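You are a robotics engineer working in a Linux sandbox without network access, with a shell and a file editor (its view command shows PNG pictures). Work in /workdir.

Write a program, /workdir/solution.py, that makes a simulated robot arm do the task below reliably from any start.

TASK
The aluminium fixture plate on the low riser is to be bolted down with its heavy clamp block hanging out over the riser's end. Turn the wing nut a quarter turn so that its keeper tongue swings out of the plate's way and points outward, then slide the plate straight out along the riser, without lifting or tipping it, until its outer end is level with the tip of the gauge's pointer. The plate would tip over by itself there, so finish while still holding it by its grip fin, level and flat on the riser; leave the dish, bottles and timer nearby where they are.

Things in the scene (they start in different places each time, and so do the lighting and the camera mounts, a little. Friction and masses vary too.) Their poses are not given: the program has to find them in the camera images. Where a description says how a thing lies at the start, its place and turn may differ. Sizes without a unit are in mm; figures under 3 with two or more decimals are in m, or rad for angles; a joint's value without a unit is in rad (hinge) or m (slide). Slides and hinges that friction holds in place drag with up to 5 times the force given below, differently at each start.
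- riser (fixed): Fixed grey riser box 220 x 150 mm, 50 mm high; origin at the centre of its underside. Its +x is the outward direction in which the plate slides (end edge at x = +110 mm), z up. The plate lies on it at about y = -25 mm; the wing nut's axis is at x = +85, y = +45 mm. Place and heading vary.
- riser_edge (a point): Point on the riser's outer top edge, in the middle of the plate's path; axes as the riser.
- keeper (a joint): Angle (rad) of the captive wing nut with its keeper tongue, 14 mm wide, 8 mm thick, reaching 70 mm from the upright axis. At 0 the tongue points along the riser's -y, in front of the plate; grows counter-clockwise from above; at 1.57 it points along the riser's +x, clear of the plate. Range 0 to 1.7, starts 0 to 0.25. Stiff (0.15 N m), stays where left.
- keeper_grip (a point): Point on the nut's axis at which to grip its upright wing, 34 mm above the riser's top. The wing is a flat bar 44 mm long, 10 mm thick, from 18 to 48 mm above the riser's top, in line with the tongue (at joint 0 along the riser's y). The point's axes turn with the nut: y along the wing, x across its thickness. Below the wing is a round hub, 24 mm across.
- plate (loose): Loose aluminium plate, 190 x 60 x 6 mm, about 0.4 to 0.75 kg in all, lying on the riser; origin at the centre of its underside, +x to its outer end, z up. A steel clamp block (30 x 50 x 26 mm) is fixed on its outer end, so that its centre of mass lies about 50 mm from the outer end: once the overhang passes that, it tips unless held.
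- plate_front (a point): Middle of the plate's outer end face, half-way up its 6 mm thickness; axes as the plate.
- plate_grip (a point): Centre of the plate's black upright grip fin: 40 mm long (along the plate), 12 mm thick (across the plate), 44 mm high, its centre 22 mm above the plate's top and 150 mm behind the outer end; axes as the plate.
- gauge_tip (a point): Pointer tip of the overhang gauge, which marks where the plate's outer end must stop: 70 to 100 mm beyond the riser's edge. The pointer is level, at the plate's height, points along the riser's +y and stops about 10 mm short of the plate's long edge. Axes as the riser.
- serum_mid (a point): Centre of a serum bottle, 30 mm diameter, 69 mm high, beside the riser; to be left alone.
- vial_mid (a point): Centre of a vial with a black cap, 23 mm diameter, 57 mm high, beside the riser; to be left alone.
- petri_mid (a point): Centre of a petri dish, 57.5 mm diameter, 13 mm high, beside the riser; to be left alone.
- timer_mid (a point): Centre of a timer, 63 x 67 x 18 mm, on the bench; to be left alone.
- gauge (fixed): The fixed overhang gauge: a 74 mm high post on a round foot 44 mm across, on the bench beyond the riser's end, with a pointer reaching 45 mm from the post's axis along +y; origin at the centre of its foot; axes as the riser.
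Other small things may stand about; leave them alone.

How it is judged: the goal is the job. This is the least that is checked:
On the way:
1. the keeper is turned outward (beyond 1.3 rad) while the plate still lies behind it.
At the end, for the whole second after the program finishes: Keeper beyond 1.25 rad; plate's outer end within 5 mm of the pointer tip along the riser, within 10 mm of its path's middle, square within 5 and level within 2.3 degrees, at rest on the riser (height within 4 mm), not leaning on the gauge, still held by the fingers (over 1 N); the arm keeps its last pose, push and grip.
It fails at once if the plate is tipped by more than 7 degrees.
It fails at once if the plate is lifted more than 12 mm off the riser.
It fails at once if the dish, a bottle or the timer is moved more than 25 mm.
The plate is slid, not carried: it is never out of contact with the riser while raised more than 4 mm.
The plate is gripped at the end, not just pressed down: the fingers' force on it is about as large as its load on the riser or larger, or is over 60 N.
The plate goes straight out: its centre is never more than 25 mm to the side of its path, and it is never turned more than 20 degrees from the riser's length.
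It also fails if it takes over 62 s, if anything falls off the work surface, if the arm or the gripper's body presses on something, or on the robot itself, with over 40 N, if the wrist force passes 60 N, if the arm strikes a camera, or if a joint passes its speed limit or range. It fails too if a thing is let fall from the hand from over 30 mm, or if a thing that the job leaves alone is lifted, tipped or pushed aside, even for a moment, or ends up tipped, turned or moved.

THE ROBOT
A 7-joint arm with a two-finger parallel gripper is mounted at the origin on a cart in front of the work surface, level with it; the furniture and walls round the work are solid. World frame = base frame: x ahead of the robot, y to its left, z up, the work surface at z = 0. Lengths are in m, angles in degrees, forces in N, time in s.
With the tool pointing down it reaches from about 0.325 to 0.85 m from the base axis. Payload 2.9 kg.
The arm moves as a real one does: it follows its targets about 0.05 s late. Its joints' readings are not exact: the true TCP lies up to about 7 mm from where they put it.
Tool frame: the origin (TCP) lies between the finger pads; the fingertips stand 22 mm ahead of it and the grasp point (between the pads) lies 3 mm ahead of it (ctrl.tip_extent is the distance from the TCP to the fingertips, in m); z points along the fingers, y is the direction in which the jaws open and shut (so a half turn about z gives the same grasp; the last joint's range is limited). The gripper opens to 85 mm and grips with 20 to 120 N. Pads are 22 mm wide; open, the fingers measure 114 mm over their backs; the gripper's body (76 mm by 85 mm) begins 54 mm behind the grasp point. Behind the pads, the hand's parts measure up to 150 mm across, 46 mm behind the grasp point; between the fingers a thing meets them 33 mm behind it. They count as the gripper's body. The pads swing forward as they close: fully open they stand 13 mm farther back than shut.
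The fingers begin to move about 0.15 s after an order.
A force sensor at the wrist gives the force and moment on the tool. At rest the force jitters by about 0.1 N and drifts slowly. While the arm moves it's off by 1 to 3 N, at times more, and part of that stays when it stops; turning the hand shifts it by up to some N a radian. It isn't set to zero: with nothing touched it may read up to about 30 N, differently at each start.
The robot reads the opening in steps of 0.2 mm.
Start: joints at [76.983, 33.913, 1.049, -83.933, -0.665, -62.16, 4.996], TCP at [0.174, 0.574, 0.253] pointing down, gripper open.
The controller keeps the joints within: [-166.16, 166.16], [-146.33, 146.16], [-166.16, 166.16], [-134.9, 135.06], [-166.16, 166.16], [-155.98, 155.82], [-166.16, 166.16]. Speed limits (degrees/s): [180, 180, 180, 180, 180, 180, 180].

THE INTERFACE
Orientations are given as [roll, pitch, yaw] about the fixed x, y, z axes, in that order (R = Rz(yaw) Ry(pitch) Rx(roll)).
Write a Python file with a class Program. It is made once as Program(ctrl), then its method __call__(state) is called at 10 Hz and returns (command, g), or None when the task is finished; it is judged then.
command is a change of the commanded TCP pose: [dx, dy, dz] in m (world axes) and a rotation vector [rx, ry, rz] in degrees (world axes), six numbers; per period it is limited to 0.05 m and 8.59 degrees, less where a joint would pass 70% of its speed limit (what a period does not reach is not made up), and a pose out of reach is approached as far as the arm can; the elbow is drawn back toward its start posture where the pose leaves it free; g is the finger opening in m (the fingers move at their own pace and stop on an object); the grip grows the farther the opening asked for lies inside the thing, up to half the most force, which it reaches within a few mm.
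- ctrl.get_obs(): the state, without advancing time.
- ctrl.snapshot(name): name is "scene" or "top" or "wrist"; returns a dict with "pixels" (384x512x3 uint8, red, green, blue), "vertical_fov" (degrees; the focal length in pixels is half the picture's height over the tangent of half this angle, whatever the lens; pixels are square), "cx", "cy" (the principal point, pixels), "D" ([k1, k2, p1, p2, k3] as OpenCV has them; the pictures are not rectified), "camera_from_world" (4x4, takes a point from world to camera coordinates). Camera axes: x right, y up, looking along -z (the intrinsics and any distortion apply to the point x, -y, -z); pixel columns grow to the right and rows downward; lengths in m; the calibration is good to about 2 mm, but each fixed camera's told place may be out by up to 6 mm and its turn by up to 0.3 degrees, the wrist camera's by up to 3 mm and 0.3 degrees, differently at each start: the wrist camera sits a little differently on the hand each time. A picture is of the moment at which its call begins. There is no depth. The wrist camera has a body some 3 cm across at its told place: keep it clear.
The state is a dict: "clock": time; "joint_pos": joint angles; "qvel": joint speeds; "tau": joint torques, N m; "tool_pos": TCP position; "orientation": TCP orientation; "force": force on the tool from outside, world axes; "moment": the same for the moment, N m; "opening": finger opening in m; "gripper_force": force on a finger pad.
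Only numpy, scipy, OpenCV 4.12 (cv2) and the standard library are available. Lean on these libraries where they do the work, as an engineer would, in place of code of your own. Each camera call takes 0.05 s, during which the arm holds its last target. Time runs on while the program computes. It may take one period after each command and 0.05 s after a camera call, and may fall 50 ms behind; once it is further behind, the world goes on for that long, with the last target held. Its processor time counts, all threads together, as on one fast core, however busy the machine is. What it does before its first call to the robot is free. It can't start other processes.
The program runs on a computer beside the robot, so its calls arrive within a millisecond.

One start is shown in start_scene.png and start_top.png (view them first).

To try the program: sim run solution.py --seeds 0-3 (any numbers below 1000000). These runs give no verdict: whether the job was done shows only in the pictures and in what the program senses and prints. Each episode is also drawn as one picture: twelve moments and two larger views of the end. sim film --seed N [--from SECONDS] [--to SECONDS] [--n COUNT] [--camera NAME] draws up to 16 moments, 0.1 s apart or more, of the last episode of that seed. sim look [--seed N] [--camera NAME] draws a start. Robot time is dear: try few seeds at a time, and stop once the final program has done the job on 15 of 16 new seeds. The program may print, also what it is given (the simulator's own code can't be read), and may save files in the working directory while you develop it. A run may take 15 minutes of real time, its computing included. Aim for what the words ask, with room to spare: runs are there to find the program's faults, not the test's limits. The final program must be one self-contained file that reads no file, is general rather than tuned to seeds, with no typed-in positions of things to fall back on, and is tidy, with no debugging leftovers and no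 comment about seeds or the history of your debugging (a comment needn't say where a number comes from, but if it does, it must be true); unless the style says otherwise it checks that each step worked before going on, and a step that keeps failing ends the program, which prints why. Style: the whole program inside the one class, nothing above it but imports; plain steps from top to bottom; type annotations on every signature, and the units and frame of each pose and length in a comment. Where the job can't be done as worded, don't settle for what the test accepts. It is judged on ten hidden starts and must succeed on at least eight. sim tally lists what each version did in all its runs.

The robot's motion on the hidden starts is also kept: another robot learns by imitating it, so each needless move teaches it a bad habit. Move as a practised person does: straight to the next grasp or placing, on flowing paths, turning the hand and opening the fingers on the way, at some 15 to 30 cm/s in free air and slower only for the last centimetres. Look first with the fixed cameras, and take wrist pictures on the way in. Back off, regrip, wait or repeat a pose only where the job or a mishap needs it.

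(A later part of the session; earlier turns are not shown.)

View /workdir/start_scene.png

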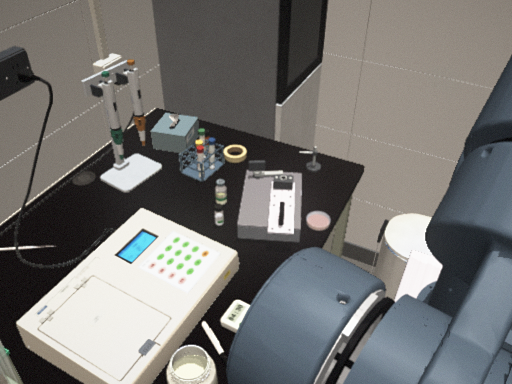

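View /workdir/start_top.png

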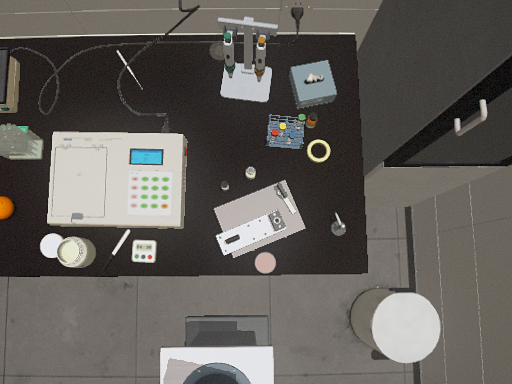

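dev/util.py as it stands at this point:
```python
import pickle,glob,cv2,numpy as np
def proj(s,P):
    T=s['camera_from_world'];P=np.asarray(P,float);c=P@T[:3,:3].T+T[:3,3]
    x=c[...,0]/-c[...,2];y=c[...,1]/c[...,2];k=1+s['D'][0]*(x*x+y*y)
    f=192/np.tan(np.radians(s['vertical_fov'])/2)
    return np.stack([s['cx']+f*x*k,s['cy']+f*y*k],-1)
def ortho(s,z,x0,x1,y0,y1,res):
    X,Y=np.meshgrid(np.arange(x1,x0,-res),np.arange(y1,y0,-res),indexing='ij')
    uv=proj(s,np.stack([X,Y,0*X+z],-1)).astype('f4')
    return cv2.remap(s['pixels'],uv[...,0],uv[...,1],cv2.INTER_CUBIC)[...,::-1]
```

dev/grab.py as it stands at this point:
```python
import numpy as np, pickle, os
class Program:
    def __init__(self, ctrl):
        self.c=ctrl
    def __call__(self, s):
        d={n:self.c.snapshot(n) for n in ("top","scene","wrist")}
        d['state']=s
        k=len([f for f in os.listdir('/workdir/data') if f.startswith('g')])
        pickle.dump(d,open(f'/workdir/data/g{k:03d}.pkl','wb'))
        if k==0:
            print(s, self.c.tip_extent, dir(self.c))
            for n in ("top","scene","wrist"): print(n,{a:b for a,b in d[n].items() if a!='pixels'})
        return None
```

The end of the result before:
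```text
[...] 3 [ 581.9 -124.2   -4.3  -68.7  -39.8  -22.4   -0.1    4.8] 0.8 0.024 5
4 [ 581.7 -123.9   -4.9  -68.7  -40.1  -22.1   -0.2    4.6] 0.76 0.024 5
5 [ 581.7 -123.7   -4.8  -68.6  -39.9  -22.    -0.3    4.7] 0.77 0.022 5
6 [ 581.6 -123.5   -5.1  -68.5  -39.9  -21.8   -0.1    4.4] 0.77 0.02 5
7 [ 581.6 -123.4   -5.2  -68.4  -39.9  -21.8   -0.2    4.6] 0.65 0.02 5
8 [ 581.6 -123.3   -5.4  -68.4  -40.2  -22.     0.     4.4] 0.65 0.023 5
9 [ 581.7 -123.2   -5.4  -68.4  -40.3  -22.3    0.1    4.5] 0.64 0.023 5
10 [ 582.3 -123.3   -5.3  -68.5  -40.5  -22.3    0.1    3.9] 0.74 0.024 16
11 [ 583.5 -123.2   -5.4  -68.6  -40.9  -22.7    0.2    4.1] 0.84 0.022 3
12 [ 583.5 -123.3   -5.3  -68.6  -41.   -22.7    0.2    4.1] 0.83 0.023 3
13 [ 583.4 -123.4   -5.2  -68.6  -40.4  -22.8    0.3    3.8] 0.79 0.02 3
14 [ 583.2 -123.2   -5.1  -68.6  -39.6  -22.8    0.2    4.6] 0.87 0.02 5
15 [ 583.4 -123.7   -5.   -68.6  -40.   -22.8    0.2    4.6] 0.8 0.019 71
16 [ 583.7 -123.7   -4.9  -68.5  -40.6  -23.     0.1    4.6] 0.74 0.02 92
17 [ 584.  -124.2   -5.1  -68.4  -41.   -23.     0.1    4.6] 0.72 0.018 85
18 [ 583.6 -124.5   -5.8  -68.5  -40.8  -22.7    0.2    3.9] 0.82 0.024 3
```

```bash
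cd /workdir; python3 - <<'E'
s=open('solution.py').read()
job='''    # ---------------------------------------------------------------- the job

    def job(self) -> Iterator[Command]:
        # 1. Find the fixture and the gauge's pointer from above.
        self.aim = np.append(self.START, np.radians(self.state["orientation"][2]))
        self.sent = self.aim.copy()
        self.calibrate_wrist_camera()
        shot = self.ctrl.snapshot("top")
        overview = self.find_fixture(shot)
        pointer_x = self.find_pointer(shot, overview)  # m, riser frame
        self.layout = overview.copy()

        # 2. Grip the wing and turn the keeper outward.
        yield from self.travel(self.wing_grip, rise=0.0, drop=0.17, looks=(0.26, 0.15, 0.07))
        yield from self.grip(self.WING_THICKNESS)
        yield from self.turn_keeper()
        yield from self.release()

        # 3. Grip the fin.
        yield from self.travel(self.fin_grip, rise=0.07, drop=0.08, looks=(0.11, 0.05))
        print('keeper', self.find_keeper(self.ctrl.snapshot("top"), overview))
        yield from self.grip(self.FIN_THICKNESS)

        # 4. Slide
        yield from self.slide(pointer_x - self.FRONT_X)
        for _ in range(5):
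            yield self.steer(self.aim, 0.0, self.PRESS)
        self.ctrl.snapshot("top")
        self.ctrl.snapshot("wrist")

    def wing_grip(self) -> np.ndarray:
        """Return the TCP pose that grips the wing, with the camera on the side away from the tongue."""
        return self.poses(self.layout)[2] + [0, 0, self.WING_GRIP_Z, np.pi / 2]

    def fin_grip(self) -> np.ndarray:
        """Return the TCP pose that grips the fin, with the camera towards the plate's inner end."""
        plate = self.poses(self.layout)[1]
        return np.append(self.place((self.FIN_X, 0, self.FIN_GRIP_Z), plate), plate[3] + np.pi)

    # ---------------------------------------------------------------- moving

    def travel(self, target: Callable[[], np.ndarray], rise: float, drop: float,
               looks: tuple[float, ...]) -> Iterator[Command]:
        """Fly one curve to the target pose, taking wrist pictures when looks (m) remain to go.

        The curve leaves upward and arrives downward; rise and drop (m) say how steeply.
        """
        start, goal, due = self.aim.copy(), target(), list(looks)
        shares = np.linspace(0, 1, 200)
        blend = np.stack([(1 - shares) ** 3, 3 * shares * (1 - shares) ** 2,
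                          3 * shares ** 2 * (1 - shares), shares ** 3], 1)
        up = np.array([0, 0, 1])
        share, speed = 0.0, 0.0
        while share < 1:
            goal += 0.5 * (target() - goal)
            leave = start[:3] + rise * up if rise else goal[:3] + (drop + 0.03) * up
            curve = blend @ [start[:3], leave, goal[:3] + drop * up, goal[:3]]
            lengths = np.r_[0, np.linalg.norm(np.diff(curve, axis=0), axis=1).cumsum()]
            done = np.interp(share, shares, lengths)
            left = lengths[-1] - done
            if due and left < due[0]:
                due.pop(0)
                self.look_from_wrist()
            speed = min(speed + 0.06, 0.29, 0.02 + 2.5 * left)
            done += speed * self.PERIOD
            share = np.interp(done, lengths, shares)
            position = [np.interp(share, shares, axis) for axis in curve.T]
            yaw = start[3] + self.wrap(goal[3] - start[3]) * self.ease(done / (0.8 * lengths[-1]))
            yield self.steer(np.append(position, yaw), self.OPEN)

    def grip(self, thickness: float) -> Iterator[Command]:
        self.zero = self.state["force"].copy()
        for _ in range(3):
            yield self.steer(self.aim, 0.0)
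        for _ in range(3):
            yield self.steer(self.aim, 0.0, 0.0, (1, 1, 1))

    def turn_keeper(self) -> Iterator[Command]:
        start = self.aim.copy()
        turn = np.array([0, 0, 0, np.pi / 2 - self.layout[self.KEEPER]])
        for share in np.linspace(0, 1, 23)[1:]:
            yield self.steer(start + turn * self.ease(share), 0.0, 0.0, (1, 1, 1))
        self.layout[self.KEEPER] = np.pi / 2

    def release(self) -> Iterator[Command]:
        for _ in range(2):
            yield self.steer(self.aim, self.OPEN, 0.0, (1, 1, 1))

    def slide(self, plate_x: float) -> Iterator[Command]:
        start = self.aim.copy()
        self.layout[self.PLATE_X:self.KEEPER] = plate_x, self.PATH_Y, 0
        move = self.fin_grip() - start
        move[2:] = 0, self.wrap(move[3])
        for share in np.linspace(0, 1, 31)[1:]:
            yield self.steer(start + move * self.ease(share), 0.0, self.PRESS)

    PRESS = 10.0

    def steer(self, aim: np.ndarray, opening: float, press: float | None = None,
              soft: tuple = (0, 0, 1)) -> Command:
        lag = self.aim[:3] - 0.55 * self.stride - self.state["tool_pos"]
        trim = 0.75 * self.trim + 0.5 * lag
        if press is not None:
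            force = self.state["force"] - self.zero - [0, 0, press]
            trim = np.where(soft, self.trim + 4e-5 * force, trim)
        self.trim, self.stride, self.aim = trim, aim[:3] - self.aim[:3], aim
        change = aim + np.append(trim, 0) - self.sent
        self.sent = self.sent + change
        return np.r_[change[:3], 0, 0, np.degrees(change[3])], opening

    @staticmethod
    def ease(share: float) -> float:
        """Map 0..1 to 0..1 with a gentle start and stop."""
        return (1 - np.cos(np.pi * min(share, 1))) / 2

    @staticmethod
    def wrap(angle: float) -> float:
        return (angle + np.pi) % (2 * np.pi) - np.pi
'''
s=s.replace("    #JOB\n",job)
open('solution.py','w').write(s)
E
cat > dev/wrap.txt <<'E'

import pickle, os, copy
Base = Program
class Spy:
    def __init__(s, c): s.c=c; s.shots=[]; s.tip_extent=c.tip_extent
    def get_obs(s): return s.c.get_obs()
    def snapshot(s, n):
        t=s.c.get_obs()['clock']; r=s.c.snapshot(n); s.shots.append((n,t,copy.deepcopy(r))); return r
class Program(Base):
    def __init__(s, c):
        super().__init__(Spy(c)); s.log=[]; s.after=0
    def __call__(s, st):
        r=None
        if not s.after: r=super().__call__(st)
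        if r is not None: s.g=r[1]
        else:
            s.after+=1
            if s.after<12: r=(np.zeros(6),s.g)
        s.log.append(dict(st=st,aim=s.aim.copy(),trim=s.trim.copy(),layout=s.layout.copy(),zero=getattr(s,'zero',np.zeros(3)).copy(),g=s.g,after=s.after,cmd=r))
        if r is None:
            for n in ('top','wrist','scene'): s.ctrl.snapshot(n)
            k=len([f for f in os.listdir('/workdir/data') if f.startswith('r')])
            pickle.dump((s.log,s.ctrl.shots,s.mount_error),open(f'/workdir/data/r{k:03d}.pkl','wb')); print('log',k)
        return r
E
cat > dev/go.sh <<'E'
cd /workdir; cat solution.py dev/wrap.txt > dev/logged.py; sim run dev/logged.py --seeds $1
E
cat > dev/l.py <<'E'
from util import *
import sys
np.set_printoptions(suppress=True,precision=1,linewidth=250,floatmode='fixed')
log,shots,me=pickle.load(open(f'data/r{int(sys.argv[1]):03d}.pkl','rb'))
t0=float(sys.argv[2]) if len(sys.argv)>2 else 0
f=lambda v,w=6,p=1:''.join(f'{x:{w}.{p}f}' for x in v)
print('t | aim | pos-aim | trim | F | M*10 | rpy err | g open gf | tau2,4,6 | j3')
for a,b in zip(log,log[1:]):
    s=b['st']
    if s['clock']<t0: continue
    e=(s['orientation']-[180,0,np.degrees(a['aim'][3])]+180)%360-180
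    print(f"{s['clock']:5.2f}{'*' if a['after'] else ' '}",f(a['aim']*[1e3,1e3,1e3,57.3],5,0),'|',f((s['tool_pos']-a['aim'][:3])*1e3,5),'|',f(a['trim']*1e3,5),'|',f(s['force']-a['zero'],4,0),'|',f(s['moment']*10,4,0),'|',f(e,5),'|',f([a['g']*1e3,s['opening']*1e3,s['gripper_force']],5),'|',f(s['tau'][[1,3,5]],5,0),f(s['joint_pos'][[2]],4,0))
E
bash dev/go.sh 0; python3 dev/l.py 0
```

```text
seed 0: ran (16.34 s, 0.39 s of it while the program computed)
  peaks (forces smoothed over 0.04 s; joint_speed as a share of its limit): {'wrist_N': 30.06, 'joint_speed': 0.26}
  printed:
    keeper 1.6
    log 0
seed 0 drawn, picture: /workdir/pics/film_17_0.png
1 run
t | aim | pos-aim | trim | F | M*10 | rpy err | g open gf | tau2,4,6 | j3
 0.59    177  569  253   73 |  -5.0  1.7 -8.2 |   1.2  1.9  4.1 |    3   8 -13 |    2  -2  -1 |   0.1  0.9  0.2 |  42.0 85.4  0.0 |  -157   24   -6    1
 0.69    182  558  254   73 |  -6.2 11.1 -3.9 |   2.7  2.0  7.1 |    2  11 -13 |    4  -2  -1 |   0.1  0.5  0.6 |  42.0 79.9  0.0 |  -179   -5   -7    1
 0.79    190  542  255   73 |  -3.8 11.0  3.3 |   3.6 -1.1  7.1 |    3  10 -13 |    3  -3  -1 |  -0.1  0.5  0.6 |  42.0 66.3  0.0 |  -141  -10    7    0
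 0.89    201  520  256   72 |  -4.3  8.2  4.2 |   2.4 -1.9  3.4 |    3   7 -13 |    2  -3  -1 |  -0.1  0.7  0.6 |  42.0 51.6  0.0 |  -113   -2    9   -1
 0.99    214  494  257   71 |  -7.3 11.3  0.8 |   1.0  0.4  0.1 |    3   9 -13 |    2  -2  -1 |  -0.1  0.6  0.9 |  42.0 42.1  0.0 |  -118    2    7   -2
 1.09    226  468  259   70 |  -8.2 12.6 -1.8 |   0.9  1.8 -0.7 |    4   8 -13 |    2  -2  -1 |  -0.1  0.7  1.1 |  42.0 41.9  0.0 |  -126    4    7   -3
 1.19    239  442  260   68 |  -7.9 13.7 -1.7 |   1.2  2.2  0.0 |    5   8 -13 |    2  -2  -1 |  -0.1  0.7  1.3 |  42.0 41.9  0.0 |  -123    3    7   -5
 1.29    252  417  262   65 |  -7.4 14.0 -0.3 |   1.3  1.9  0.5 |    3   7 -12 |    2  -2  -1 |  -0.1  0.6  1.4 |  42.0 41.9  0.0 |  -111    2    7   -6
 1.39    265  391  263   63 |  -7.3 13.8  0.4 |   1.1  1.6  0.2 |    5   9 -13 |    2  -2  -1 |  -0.1  0.5  1.6 |  42.0 41.9  0.0 |  -102    2    7   -8
 1.49    278  365  264   60 |  -7.6 13.8  0.2 |   1.0  1.4 -0.4 |    5   8 -12 |    2  -2  -1 |  -0.0  0.5  1.7 |  42.0 41.9  0.0 |   -99    3    8   -9
 1.59    291  339  265   56 |  -7.2 13.7 -0.4 |   1.0  1.3 -0.8 |    5   9 -12 |    2  -2  -1 |  -0.0  0.4  1.8 |  42.0 41.9  0.0 |   -99    5    7  -11
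 1.69    304  313  266   53 |  -7.3 13.5 -0.5 |   0.8  1.3 -0.7 |    5   7 -13 |    1  -2  -1 |  -0.0  0.4  1.9 |  42.0 41.9  0.0 |   -97    5    7  -12
 1.79    317  287  267   49 |  -7.5 13.7 -0.2 |   0.7  1.3 -0.5 |    4   8 -13 |    1  -2  -1 |  -0.0  0.4  2.0 |  42.0 41.9  0.0 |   -92    5    7  -14
 1.89    329  261  268   45 |  -7.6 14.0  0.0 |   0.8  1.3 -0.6 |    7   7 -12 |    1  -3  -1 |  -0.0  0.3  2.1 |  42.0 41.9  0.0 |   -88    5    7  -15
 1.99    342  235  269   42 |  -7.6 14.0  0.0 |   0.8  1.1 -0.7 |    6   7 -12 |    1  -3  -1 |  -0.0  0.3  2.1 |  42.0 41.9  0.0 |   -87    6    7  -16
 2.09    355  209  270   38 |  -7.6 14.0 -0.0 |   0.9  1.0 -0.8 |    6   7 -13 |    1  -3  -1 |   0.0  0.3  2.1 |  42.0 41.9  0.0 |   -76    7    6  -18
 2.19    368  183  271   34 |  -7.7 14.1  0.7 |   0.9  0.9 -0.8 |    6   7 -13 |    1  -3  -1 |   0.0  0.1  2.1 |  42.0 41.9  0.0 |   -38   17    5  -19
 2.29    381  157  271   30 |  -9.3 13.1  1.2 |   1.0  0.8 -1.1 |    8   7 -11 |    1  -3  -1 |   0.1  0.0  2.0 |  42.0 41.9  0.0 |    10   40    2  -20
 2.39    394  131  272   26 | -10.0 12.8  0.9 |   1.8  1.2 -1.6 |    6   5 -13 |    0  -2  -1 |   0.2 -0.1  1.9 |  42.0 41.9  0.0 |    14   44   -2  -21
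 2.49    407  105  272   23 |  -7.1 14.4  0.8 |   2.8  1.6 -1.7 |    6   6 -13 |    0  -2  -1 |   0.1 -0.4  1.8 |  42.0 41.9  0.0 |     0   41   -8  -21
 2.59    420   79  272   20 |  -6.0 14.9  0.4 |   2.1  1.2 -1.8 |    6   5 -12 |    1  -3  -1 |   0.1 -0.5  1.7 |  42.0 41.9  0.0 |   -12   39   -7  -21
 2.69    433   53  271   17 |  -7.5 14.3  0.5 |   1.0  0.6 -1.5 |    7   5 -13 |    0  -2  -1 |   0.1 -0.4  1.6 |  42.0 41.9  0.0 |    -7   42   -7  -22
 2.79    445   27  271   14 |  -8.3 13.8  1.2 |   1.0  0.4 -1.3 |    8   5 -14 |    0  -2  -1 |   0.1 -0.4  1.4 |  42.0 41.9  0.0 |     0   44   -7  -22
 2.89    458    1  270   12 |  -8.3 11.7  2.3 |   1.3  0.6 -1.4 |    8   3 -11 |    0  -2  -1 |  -0.1 -0.5  1.0 |  42.0 41.9  0.0 |    -3   43   -7  -22
 2.99    471  -25  268   10 |  -8.4 10.1  2.8 |   1.6  1.7 -1.9 |    7   2 -12 |   -0  -2  -1 |  -0.2 -0.4  0.6 |  42.0 41.9  0.0 |    -7   43   -7  -21
 3.09    484  -51  266    8 |  -8.3 12.2  2.4 |   1.9  3.4 -2.4 |    8   6 -12 |    0  -2  -1 |  -0.2 -0.4  0.4 |  42.0 41.9  0.0 |   -12   43   -7  -21
 3.19    497  -77  263    7 |  -8.1 14.0  2.5 |   2.0  3.6 -2.4 |    8   4 -12 |    0  -2  -1 |  -0.2 -0.4  0.3 |  42.0 41.9  0.0 |   -15   44   -7  -20
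 3.34    510 -102  258    6 |  -8.5 18.7  2.8 |   2.0  2.8 -2.1 |    7  10 -12 |    6  -1  -1 |   0.1 -0.3  0.3 |  42.0 41.9  0.0 |    21   62   -6  -19
 3.44    519 -130  251    6 |  -5.1 17.1  5.4 |   2.3 -0.2 -1.7 |    7   4 -11 |   -0  -2  -1 |   0.2 -0.5 -0.4 |  42.0 41.9  0.0 |   -10   39   -7  -17
 3.54    530 -155  241    7 |  -6.1 12.5  7.0 |   1.6 -1.2 -2.0 |    9   2 -14 |   -1  -2  -1 |   0.1 -0.5 -0.6 |  42.0 41.9  0.0 |   -15   41   -5  -16
 3.64    540 -178  226    7 |  -9.0 11.3  9.0 |   1.4 -0.1 -2.3 |    7   3 -13 |   -1  -2  -1 |   0.2 -0.1 -0.7 |  42.0 41.9  0.0 |   -15   40    5  -15
 3.79    548 -197  205    7 |  -8.7 13.2 12.1 |   2.7  0.7 -2.2 |    7   7  -9 |    3  -2  -1 |   0.4  0.3 -0.3 |  42.0 41.9  0.0 |    31   52   10  -13
 3.89    552 -207  178    6 |  -2.0  6.1 17.6 |   4.1 -1.1 -2.0 |    9   2 -14 |   -2  -2  -1 |   0.1 -0.1 -0.2 |  42.0 41.9  0.0 |    -4   27    8  -12
 3.99    554 -211  155    6 |   1.3  0.7 12.2 |   2.9 -1.0 -2.8 |    8   4 -12 |   -1  -3  -1 |   0.1 -0.0 -0.3 |  42.0 41.9  0.0 |   -79   -4    9  -11
 4.14    554 -212  138    6 |   1.4  1.4  8.7 |   1.1 -0.1 -2.0 |    7   3 -12 |    1  -2  -1 |   0.2  0.0 -0.2 |  42.0 41.9  0.0 |   -37   -0   11  -10
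 4.24    554 -212  125    6 |   2.5  0.7 10.0 |   0.0 -0.4 -1.0 |    8   3 -12 |    0  -2  -1 |  -0.1 -0.4 -0.2 |  42.0 41.9  0.0 |   -30    1    7  -10
 4.34    554 -212  115    6 |   0.6  0.4  7.0 |  -1.2 -0.6 -2.2 |    8   4 -12 |   -0  -2  -1 |  -0.0 -0.2 -0.1 |  42.0 41.9  0.0 |   -43    2    8   -9
 4.44    554 -212  108    6 |  -1.6  0.2  2.1 |  -1.2 -0.7 -2.5 |    7   4 -13 |    0  -2  -1 |   0.0 -0.0 -0.1 |  42.0 41.9  0.0 |   -58    6    7   -9
 4.54    554 -212  102    6 |  -1.5 -0.0  0.6 |  -0.1 -0.6 -0.9 |    8   5 -13 |    0  -2  -1 |   0.1  0.1  0.1 |  42.0 41.9  0.0 |   -63    5    7   -8
 4.64    554 -212   98    6 |   0.3 -0.2  2.0 |   0.7 -0.5  0.5 |    8   4 -12 |    0  -2  -1 |   0.0  0.0  0.1 |  42.0 41.9  0.0 |   -56    2    7   -8
 4.74    554 -212   95    6 |   1.2 -0.2  3.1 |   0.4 -0.2  0.5 |    8   4 -12 |    0  -2  -1 |  -0.0 -0.1  0.0 |  42.0 41.9  0.0 |   -48    0    7   -8
 4.84    554 -212   94    6 |   0.2  0.1  1.3 |  -0.3 -0.1 -0.3 |    8   4 -12 |    0  -2  -1 |  -0.0 -0.1 -0.0 |  42.0 41.9  0.0 |   -53    2    7   -7
 4.94    554 -212   94    6 |  -1.0  0.3 -0.4 |  -0.3 -0.1 -0.6 |    0   0   0 |    0  -2  -1 |   0.0  0.0 -0.0 |   0.0 41.9  0.0 |   -62    4    7   -7
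 5.04    554 -212   94    6 |  -0.8  0.1 -1.0 |   0.2 -0.2 -0.2 |   -0  -0  -0 |    0  -2  -1 |   0.0  0.1 -0.0 |   0.0 36.1  0.0 |   -74    4    6   -7
 5.14    554 -212   94    6 |  -0.4  0.0 -1.4 |   0.6 -0.2  0.3 |   -0  -0  -0 |    0  -2  -1 |   0.0  0.1 -0.0 |   0.0 21.1  0.0 |   -94    2    5   -7
 5.24    554 -212   94    6 |   0.0  0.3 -1.5 |   0.6 -0.2  0.3 |   -4   3  -1 |    3   8   0 |   0.1  0.2  0.0 |   0.0  8.9 59.3 |  -112   -1    5   -7
 5.34    554 -212   94    6 |  -0.0  0.2 -1.6 |   0.4 -0.1  0.3 |   -1   4  18 |    7  -1   0 |   0.0  0.2  0.0 |   0.0  8.9 62.7 |  -124   -1    7   -6
 5.44    554 -212   94    6 |  -0.0  0.2 -1.7 |   0.3  0.0  1.0 |   -1   5  26 |   10  -1  -0 |   0.0  0.2  0.0 |   0.0  8.9 63.8 |  -132   -3    7   -6
 5.54    554 -212   94    7 |  -0.1  0.3 -1.6 |   0.3  0.2  2.0 |    2   2  13 |    2  -7  -1 |   0.0  0.2 -0.3 |   0.0  8.9 61.9 |  -133   -2    6   -6
 5.64    554 -212   94    8 |  -0.1  0.4 -1.6 |   0.4  0.3  2.5 |    4  -1   3 |   -4 -13  -4 |   0.0  0.2 -1.0 |   0.0  8.9 60.4 |  -137   -2    6   -6
 5.74    554 -212   94   10 |  -0.1  0.4 -1.6 |   0.5  0.3  2.7 |    5  -2   1 |   -5 -13  -4 |   0.0  0.2 -1.3 |   0.0  8.9 59.8 |  -140   -2    5   -5
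 5.84    554 -212   94   12 |  -0.1  0.3 -1.6 |   0.7  0.2  2.7 |    5  -2  -1 |   -6 -13  -4 |   0.1  0.2 -1.7 |   0.0  8.9 59.7 |  -141   -1    5   -4
 5.94    554 -212   94   16 |  -0.0  0.2 -1.6 |   1.0  0.1  2.6 |    5  -1  -0 |   -5 -12  -4 |   0.1  0.3 -2.0 |   0.0  8.9 59.7 |  -141   -1    5   -3
 6.04    554 -212   94   20 |   0.0  0.1 -1.7 |   1.1  0.1  2.6 |    4  -1  -0 |   -5 -12  -4 |   0.1  0.3 -2.3 |   0.0  8.9 59.8 |  -141   -1    5   -2
 6.14    554 -212   94   24 |   0.1  0.1 -1.7 |   1.3  0.0  2.6 |    3  -1  -1 |   -5 -12  -4 |   0.1  0.3 -2.6 |   0.0  8.9 59.7 |  -140   -1    5   -1
 6.24    554 -212   94   29 |   0.2 -0.0 -1.7 |   1.4 -0.0  2.6 |    3  -1  -2 |   -5 -12  -4 |   0.2  0.2 -2.8 |   0.0  8.9 59.7 |  -140   -1    5   -0
 6.34    554 -212   94   34 |   0.3 -0.1 -1.8 |   1.5 -0.1  2.5 |    3  -1  -2 |   -5 -12  -4 |   0.2  0.2 -3.0 |   0.0  8.9 59.6 |  -140   -1    5    1
 6.44    554 -212   94   40 |   0.4 -0.2 -1.8 |   1.7 -0.1  2.4 |    3  -0  -3 |   -5 -12  -5 |   0.2  0.2 -3.1 |   0.0  8.9 59.6 |  -139   -1    5    2
 6.54    554 -212   94   45 |   0.6 -0.3 -1.8 |   1.8 -0.1  2.3 |    2  -1  -3 |   -5 -12  -5 |   0.2  0.2 -3.1 |   0.0  8.9 59.6 |  -138   -1    5    3
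 6.64    554 -212   94   51 |   0.8 -0.4 -1.9 |   1.9 -0.2  2.2 |    3  -0  -2 |   -5 -12  -5 |   0.2  0.1 -3.1 |   0.0  8.9 59.6 |  -138   -1    5    5
 6.74    554 -212   94   57 |   0.9 -0.5 -1.9 |   2.0 -0.2  2.1 |    3  -0  -2 |   -5 -13  -5 |   0.2  0.1 -3.1 |   0.0  8.9 59.6 |  -137   -1    5    6
 6.84    554 -212   94   62 |   1.1 -0.5 -2.0 |   2.1 -0.2  2.0 |    3  -0  -2 |   -5 -13  -5 |   0.2  0.1 -3.0 |   0.0  8.9 59.6 |  -136   -1    5    7
 6.94    554 -212   94   67 |   1.3 -0.6 -2.0 |   2.2 -0.2  1.9 |    2   1  -2 |   -5 -13  -5 |   0.2  0.0 -2.8 |   0.0  8.9 59.6 |  -136   -1    5    8
 7.04    554 -212   94   71 |   1.5 -0.6 -2.0 |   2.3 -0.2  1.9 |    2   0  -2 |   -4 -13  -5 |   0.2  0.0 -2.6 |   0.0  8.9 59.6 |  -135   -1    5    9
 7.14    554 -212   94   75 |   1.6 -0.6 -2.0 |   2.4 -0.2  1.8 |    2   1  -1 |   -4 -13  -5 |   0.2  0.0 -2.4 |   0.0  8.9 59.7 |  -134   -1    5    9
 7.24    554 -212   94   78 |   1.8 -0.6 -2.0 |   2.5 -0.1  1.7 |    2   1  -3 |   -4 -13  -5 |   0.2 -0.0 -2.1 |   0.0  8.9 59.7 |  -134   -1    5   10
 7.34    554 -212   94   81 |   1.9 -0.6 -2.1 |   2.5 -0.1  1.6 |    2   0  -2 |   -4 -13  -4 |   0.2 -0.0 -1.8 |   0.0  8.9 59.7 |  -133   -1    5   10
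 7.44    554 -212   94   83 |   2.0 -0.6 -2.1 |   2.6 -0.1  1.5 |    1   1  -1 |   -4 -13  -4 |   0.2 -0.0 -1.4 |   0.0  8.9 59.8 |  -132   -1    5   10
 7.54    554 -212   94   84 |   2.1 -0.6 -2.1 |   2.7 -0.0  1.5 |    1   1  -1 |   -4 -13  -4 |   0.2 -0.0 -1.0 |   0.0  8.9 59.8 |  -128    1    5   10
 7.64    554 -212   94   85 |   2.1 -0.6 -2.1 |   2.7  0.0  1.5 |    1   1  -1 |   -4 -13  -4 |   0.2 -0.0 -0.5 |   0.0  8.9 59.8 |  -116    9    5   10
 7.74    554 -212   94   85 |   2.0 -0.7 -2.1 |   2.8  0.1  1.4 |    4   4  -2 |    3 -18  -4 |   0.1 -0.0 -0.1 |  42.0  8.9 59.8 |  -103   19    4   10
 7.84    554 -212   94   85 |  -0.2 -0.6 -2.2 |   2.9  0.2  1.3 |   -1   4   2 |    3  -9  -1 |   0.3 -0.1  0.1 |  42.0 14.7  1.6 |   -90   28    4   10
 7.94    554 -212  100   85 |  -2.1 -1.0 -7.8 |   2.3  0.5  2.1 |   -5   4  -0 |    2  -2  -1 |   0.4 -0.1 -0.1 |  42.0 29.7  0.0 |  -169   37   -7    9
 8.04    552 -208  111   85 |  -1.6 -2.3-11.4 |   2.8  0.7  3.9 |   -5   3  -2 |    2  -2  -1 |   0.5 -0.2 -0.2 |  42.0 41.7  0.0 |  -196   37   -9    9
 8.14    549 -197  125   85 |   2.5 -7.1 -6.4 |   3.2  0.7  5.5 |   -6   2  -0 |    1  -2  -1 |   0.3 -0.0 -0.2 |  42.0 41.9  0.0 |  -170   17   -7    9
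 8.24    543 -177  137   85 |  13.0-13.7  3.2 |   2.0  1.1  3.6 |   -1   2   3 |    0  -4  -1 |  -0.9  0.2 -0.1 |  42.0 41.9  0.0 |  -127  -18   -5    8
 8.34    535 -150  144   85 |   9.3-15.2  4.6 |  -3.4  2.2 -2.1 |   -5   1   3 |    1  -2  -1 |  -0.5  0.2 -0.1 |  42.0 41.9  0.0 |  -116  -17   12    7
 8.44    527 -122  145   85 |   2.9-12.5  2.1 |  -5.0  1.8 -5.8 |   -6   3   1 |    3  -2  -1 |  -0.3  0.1  0.1 |  42.0 41.9  0.0 |   -96    5    8    6
 8.54    519  -95  142   85 |   2.8-12.7  2.5 |  -2.9 -0.0 -5.8 |   -5   4  -0 |    2  -1  -1 |  -0.3  0.1  0.2 |  42.0 41.9  0.0 |  -100    4    8    5
 8.69    512  -72  134   85 |   5.9-14.3  5.5 |  -1.3 -1.3 -4.7 |   -4  -2   1 |   -2  -3  -1 |  -0.5  0.1 -0.1 |  42.0 41.9  0.0 |   -65  -13    9    4
 8.79    508  -57  125   85 |   6.9 -7.7 10.4 |  -2.1 -0.1 -4.1 |   -2   7   1 |    4  -3  -1 |  -0.9  0.0  0.2 |  42.0 41.9  0.0 |    -6   -0    8    4
 8.94    505  -47  115   85 |   5.0 -5.7 10.2 |  -3.8 -0.4 -5.7 |   -5   1   2 |    0  -3  -1 |  -1.0  0.0  0.0 |  42.0 41.9  0.0 |    10  -10   10    3
 9.04    504  -41  107   85 |   0.7 -3.1  4.4 |  -4.6 -0.1 -6.8 |   -6   5   1 |    3  -2  -1 |  -0.6 -0.0 -0.0 |  42.0 41.9  0.0 |   -23    2    7    2
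 9.14    503  -38   99   85 |  -3.1 -1.0 -0.5 |  -3.4 -0.1 -4.9 |   -5   4  -0 |    3  -1  -1 |  -0.1 -0.0  0.0 |  42.0 41.9  0.0 |   -50    5    7    2
 9.24    503  -37   94   85 |  -4.3 -0.5 -1.1 |  -0.8 -0.4 -1.5 |   -5   4  -1 |    2  -2  -1 |   0.3  0.0 -0.0 |  42.0 41.9  0.0 |   -52   26    6    2
 9.34    502  -36   89   85 |  -5.5 -0.9  0.4 |   1.7 -0.4  1.0 |   -6   4  -0 |    2  -1  -1 |   0.6  0.1 -0.2 |  42.0 41.9  0.0 |   -37   38    7    2
 9.44    502  -36   86   85 |  -0.2 -0.6  3.1 |   4.1 -0.0  1.8 |   -5   4   1 |    2  -2  -1 |   0.2  0.1 -0.2 |  42.0 41.9  0.0 |   -27   30    8    1
 9.54    502  -36   84   85 |   3.5  0.2  2.7 |   3.2  0.2  0.7 |   -4   4  -0 |    2  -3  -1 |  -0.0 -0.0 -0.1 |  42.0 41.9  0.0 |   -39   24    7    1
 9.69    502  -36   84   85 |   2.9  0.4  0.2 |   0.6  0.1 -0.3 |   -1  -0   0 |    2  -2  -1 |  -0.0 -0.0 -0.1 |   0.0 41.9  0.0 |   -50    7    8    1
 9.79    502  -36   84   85 |   3.9  0.3  0.6 |  -1.0 -0.1 -0.3 |   -1   0   0 |    2  -2  -1 |  -0.3 -0.0 -0.1 |   0.0 36.1  0.0 |   -59   -6    6    1
 9.89    502  -36   84   85 |   1.0  0.0  0.1 |  -2.7 -0.2 -0.5 |   -2  -0   0 |    2  -2  -1 |  -0.2 -0.0 -0.1 |   0.0 21.1  0.0 |   -64   -3    7    0
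 9.99    502  -36   84   85 |  -1.0  0.0  0.0 |  -2.7 -0.2 -0.5 |   -0   1  -2 |    4  -3  -1 |  -0.2 -0.0 -0.1 |   0.0 11.3 58.3 |   -58    1    6    0
10.09    502  -36   84   85 |  -2.0  0.1 -0.2 |  -2.7 -0.2 -0.6 |    0  -0  -1 |    3  -3   0 |  -0.1 -0.0 -0.0 |   0.0 11.3 58.4 |   -50    3    6   -0
10.19    502  -36   84   85 |  -2.7  0.2 -0.1 |  -2.7 -0.2 -0.6 |   -0   0  -2 |    3  -3   0 |  -0.1 -0.0 -0.0 |   0.0 11.3 58.4 |   -41    8    5   -0
10.29    502  -36   84   85 |  -3.3  0.5 -0.1 |  -0.7 -0.3 -1.1 |   -0   0  -1 |    4  -3   0 |  -0.1 -0.0 -0.0 |   0.0 11.3 58.3 |   -24   31    1   -0
10.39    502  -37   84   85 |  -2.3  1.2 -0.3 |   1.1 -0.4 -1.5 |   -9   6  31 |   14  17  -3 |  -0.0 -0.0 -0.2 |   0.0 11.3 63.2 |   -27   30   -2   -1
10.49    502  -39   84   85 |   0.9  1.7 -0.3 |   2.0 -0.5 -0.7 |   -5   2  24 |   10  14  -3 |  -0.3  0.0 -0.1 |   0.0 11.3 61.9 |   -35   27   -5   -1
10.59    502  -42   84   85 |   1.8  4.0 -0.2 |   1.1 -0.7 -0.2 |   -3   4  14 |   10   8  -3 |  -0.4 -0.0  0.1 |   0.0 11.3 60.6 |   -43   25   -6   -1
10.69    501  -46   84   85 |   1.9  6.6 -0.2 |   0.0 -1.8  0.0 |   -1   5  12 |   12   4  -2 |  -0.4 -0.1  0.4 |   0.0 11.3 60.2 |   -48   20   -5   -1
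10.79    501  -50   84   85 |   1.6  5.5 -0.1 |  -0.9 -3.7  0.1 |   -2   3   8 |    9   1  -1 |  -0.4 -0.1  0.5 |   0.0 11.3 59.8 |   -49   17   -5   -1
10.89    501  -54   84   85 |   0.9  3.7 -0.1 |  -1.3 -4.4  0.0 |   -0   2   5 |    7   0  -1 |  -0.4 -0.0  0.5 |   0.0 11.3 59.3 |   -45   16   -4   -1
10.99    500  -60   84   85 |   0.5  3.6 -0.1 |  -1.4 -3.9 -0.2 |   -1   2   2 |    7  -0  -1 |  -0.4 -0.0  0.4 |   0.0 11.3 59.0 |   -36   21   -7   -1
11.09    499  -66   84   85 |  -0.3  3.2 -0.1 |  -1.1 -3.2 -0.5 |    0   0  -0 |    5  -2  -0 |  -0.3 -0.0  0.4 |   0.0 11.3 58.6 |   -29   31   -8   -1
11.19    499  -72   84   85 |  -1.6  2.7 -0.3 |  -0.5 -2.4 -0.9 |   -3   5  13 |   13   4  -2 |  -0.0 -0.0  0.1 |   0.0 11.3 60.5 |   -32   29   -6   -1
11.29    498  -79   84   85 |  -0.1  3.4 -0.3 |   0.6 -1.4 -0.8 |   -2   5  16 |   14   5  -2 |  -0.1 -0.0  0.0 |   0.0 11.3 60.7 |   -32   29   -6   -1
11.39    497  -86   84   85 |   0.8  4.5 -0.3 |   0.7 -0.9 -0.6 |   -1   5  12 |   12   2  -2 |  -0.1 -0.0  0.1 |   0.0 11.3 60.4 |   -35   27   -6   -1
11.49    497  -93   84   85 |   0.7  4.8 -0.3 |   0.3 -1.0 -0.5 |   -1   4   8 |   11   1  -2 |  -0.1 -0.0  0.1 |   0.0 11.3 60.0 |   -34   28   -7   -2
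11.59    496 -101   84   85 |   0.0  4.5 -0.3 |   0.1 -1.1 -0.6 |   -1   4   9 |   11   1  -2 |  -0.1 -0.0  0.1 |   0.0 11.3 59.9 |   -32   29   -7   -2
11.69    495 -108   84   85 |  -0.1  4.4 -0.3 |   0.2 -1.0 -0.6 |   -1   3  11 |   11   2  -2 |  -0.1 -0.0  0.0 |   0.0 11.3 60.0 |   -33   30   -6   -2
11.79    495 -116   84   85 |   0.1  4.6 -0.3 |   0.4 -0.9 -0.5 |   -1   4  11 |   12   2  -2 |  -0.1 -0.0  0.0 |   0.0 11.3 60.0 |   -34   29   -6   -2
11.89    494 -123   84   85 |   0.3  4.6 -0.3 |   0.5 -0.9 -0.5 |   -1   3  10 |   11   2  -2 |  -0.1 -0.0  0.0 |   0.0 11.3 60.0 |   -34   29   -6   -2
11.99    493 -130   84   85 |   0.2  4.5 -0.3 |   0.4 -0.9 -0.5 |   -1   4  10 |   12   2  -2 |  -0.1 -0.0  0.0 |   0.0 11.3 60.0 |   -34   29   -6   -2
12.09    492 -137   84   85 |   0.1  4.3 -0.3 |   0.4 -0.9 -0.5 |   -0   4  10 |   12   2  -2 |  -0.1 -0.0  0.0 |   0.0 11.3 60.0 |   -34   30   -6   -2
12.19    492 -144   84   85 |   0.1  4.1 -0.3 |   0.4 -0.9 -0.5 |   -1   3  10 |   12   2  -2 |  -0.1 -0.0  0.0 |   0.0 11.3 60.0 |   -34   30   -6   -2
12.29    491 -150   84   85 |   0.1  3.9 -0.3 |   0.4 -0.9 -0.5 |   -1   4  10 |   12   2  -2 |  -0.1 -0.0  0.0 |   0.0 11.3 60.0 |   -34   30   -6   -2
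12.39    491 -156   84   85 |   0.1  3.7 -0.3 |   0.5 -0.9 -0.5 |   -2   4  10 |   12   2  -2 |  -0.1 -0.0  0.0 |   0.0 11.3 60.0 |   -35   30   -6   -2
12.49    490 -162   84   85 |   0.0  3.4 -0.3 |   0.5 -0.9 -0.5 |   -1   5  11 |   12   2  -2 |  -0.1 -0.0  0.0 |   0.0 11.3 60.0 |   -35   30   -6   -2
12.59    490 -166   84   85 |   0.0  3.1 -0.4 |   0.5 -0.9 -0.4 |   -1   4  11 |   12   2  -2 |  -0.0 -0.0  0.0 |   0.0 11.3 60.0 |   -35   30   -6   -2
12.69    489 -171   84   85 |  -0.0  2.8 -0.4 |   0.5 -0.9 -0.4 |   -1   3  10 |   12   1  -2 |  -0.0 -0.0  0.0 |   0.0 11.3 60.0 |   -35   30   -6   -2
12.79    489 -174   84   85 |  -0.1  2.4 -0.4 |   0.5 -1.0 -0.4 |   -1   4  10 |   12   1  -2 |  -0.0 -0.0 -0.0 |   0.0 11.3 60.0 |   -36   30   -6   -2
12.89    489 -177   84   85 |  -0.1  2.0 -0.4 |   0.5 -1.0 -0.4 |   -1   4  10 |   12   1  -2 |  -0.0 -0.0 -0.0 |   0.0 11.3 60.1 |   -36   30   -6   -2
12.99    489 -179   84   85 |  -0.2  1.6 -0.4 |   0.5 -1.0 -0.4 |   -1   3  10 |   12   1  -2 |  -0.0 -0.0 -0.0 |   0.0 11.3 60.1 |   -36   30   -6   -2
13.09    488 -180   84   85 |  -0.2  1.2 -0.4 |   0.5 -1.0 -0.4 |   -1   4  10 |   12   1  -2 |  -0.0 -0.0 -0.0 |   0.0 11.3 60.1 |   -36   30   -6   -2
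13.19    488 -180   84   85 |  -0.2  0.8 -0.4 |   0.5 -1.0 -0.4 |   -1   4  10 |   12   1  -2 |  -0.0 -0.0 -0.0 |   0.0 11.3 60.1 |   -36   30   -6   -2
13.29    488 -180   84   85 |  -0.3  0.5 -0.4 |   0.5 -1.0 -0.4 |   -1   4  10 |   12   1  -2 |  -0.0 -0.0 -0.0 |   0.0 11.3 60.1 |   -36   30   -6   -2
13.39    488 -180   84   85 |  -0.4 -0.1 -0.3 |   0.5 -1.0 -0.4 |   -0   4  10 |   12   0  -2 |  -0.1 -0.0 -0.1 |   0.0 11.3 60.0 |   -36   30   -6   -2
13.49    488 -180   84   85 |  -0.4 -0.5 -0.3 |   0.6 -0.7 -0.4 |   -1   4  10 |   12  -0  -1 |  -0.1 -0.0 -0.1 |   0.0 11.3 60.0 |   -36   29   -6   -2
13.59    488 -180   84   85 |  -0.5 -0.9 -0.3 |   0.6 -0.3 -0.4 |   -0   4   9 |   12  -1  -1 |  -0.1 -0.0 -0.2 |   0.0 11.3 60.0 |   -36   29   -6   -2
13.69    488 -180   84   85 |  -0.7 -1.4 -0.3 |   0.7  0.2 -0.4 |    0   4  10 |   12  -1  -1 |  -0.1 -0.0 -0.3 |   0.0 11.3 60.0 |   -36   29   -7   -2
13.89*   488 -180   84   85 |  -0.8 -1.7 -0.3 |   0.7  0.2 -0.4 |   -0   4  10 |   12   0  -2 |  -0.1 -0.0 -0.4 |   0.0 11.3 60.0 |   -35   29   -7   -3
13.99*   488 -180   84   85 |  -0.9 -2.0 -0.3 |   0.7  0.2 -0.4 |   -0   4  10 |   12  -0  -2 |  -0.1 -0.0 -0.4 |   0.0 11.3 60.0 |   -35   29   -7   -3
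14.09*   488 -180   84   85 |  -1.0 -2.6 -0.3 |   0.7  0.2 -0.4 |   -0   4  10 |   13  -0  -2 |  -0.1  0.0 -0.5 |   0.0 11.3 60.0 |   -36   29   -7   -3
14.19*   488 -180   84   85 |  -1.1 -2.9 -0.3 |   0.7  0.2 -0.4 |   -0   4  11 |   13   0  -2 |  -0.1 -0.0 -0.6 |   0.0 11.3 60.1 |   -36   29   -7   -3
14.29*   488 -180   84   85 |  -1.2 -3.1 -0.3 |   0.7  0.2 -0.4 |   -1   3  10 |   10   1  -2 |  -0.1  0.0 -0.6 |   0.0 11.3 60.0 |   -36   29   -8   -3
14.39*   488 -180   84   85 |  -1.2 -3.1 -0.3 |   0.7  0.2 -0.4 |   -1   2  10 |   10   1  -2 |  -0.1  0.0 -0.5 |   0.0 11.3 60.0 |   -36   29   -8   -3
14.49*   488 -180   84   85 |  -1.2 -3.1 -0.3 |   0.7  0.2 -0.4 |   -1   3  11 |   10   2  -2 |  -0.1  0.0 -0.5 |   0.0 11.3 60.0 |   -36   30   -8   -3
14.59*   488 -180   84   85 |  -1.2 -3.1 -0.3 |   0.7  0.2 -0.4 |   -0   2   8 |    9  -0  -2 |  -0.1  0.0 -0.5 |   0.0 11.3 59.9 |   -36   30   -7   -3
14.69*   488 -180   84   85 |  -1.2 -3.1 -0.3 |   0.7  0.2 -0.4 |    0   1   8 |    8  -1  -1 |  -0.1  0.0 -0.5 |   0.0 11.3 59.8 |   -37   29   -7   -3
14.79*   488 -180   84   85 |  -1.2 -3.1 -0.3 |   0.7  0.2 -0.4 |   -0   2   9 |    9  -1  -1 |  -0.1  0.0 -0.5 |   0.0 11.3 59.9 |   -36   29   -7   -3
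14.89*   488 -180   84   85 |  -1.2 -3.1 -0.3 |   0.7  0.2 -0.4 |   -0   2   9 |    9  -0  -1 |  -0.1  0.0 -0.5 |   0.0 11.3 59.9 |   -36   29   -7   -3
```

View /workdir/pics/film_17_0.png

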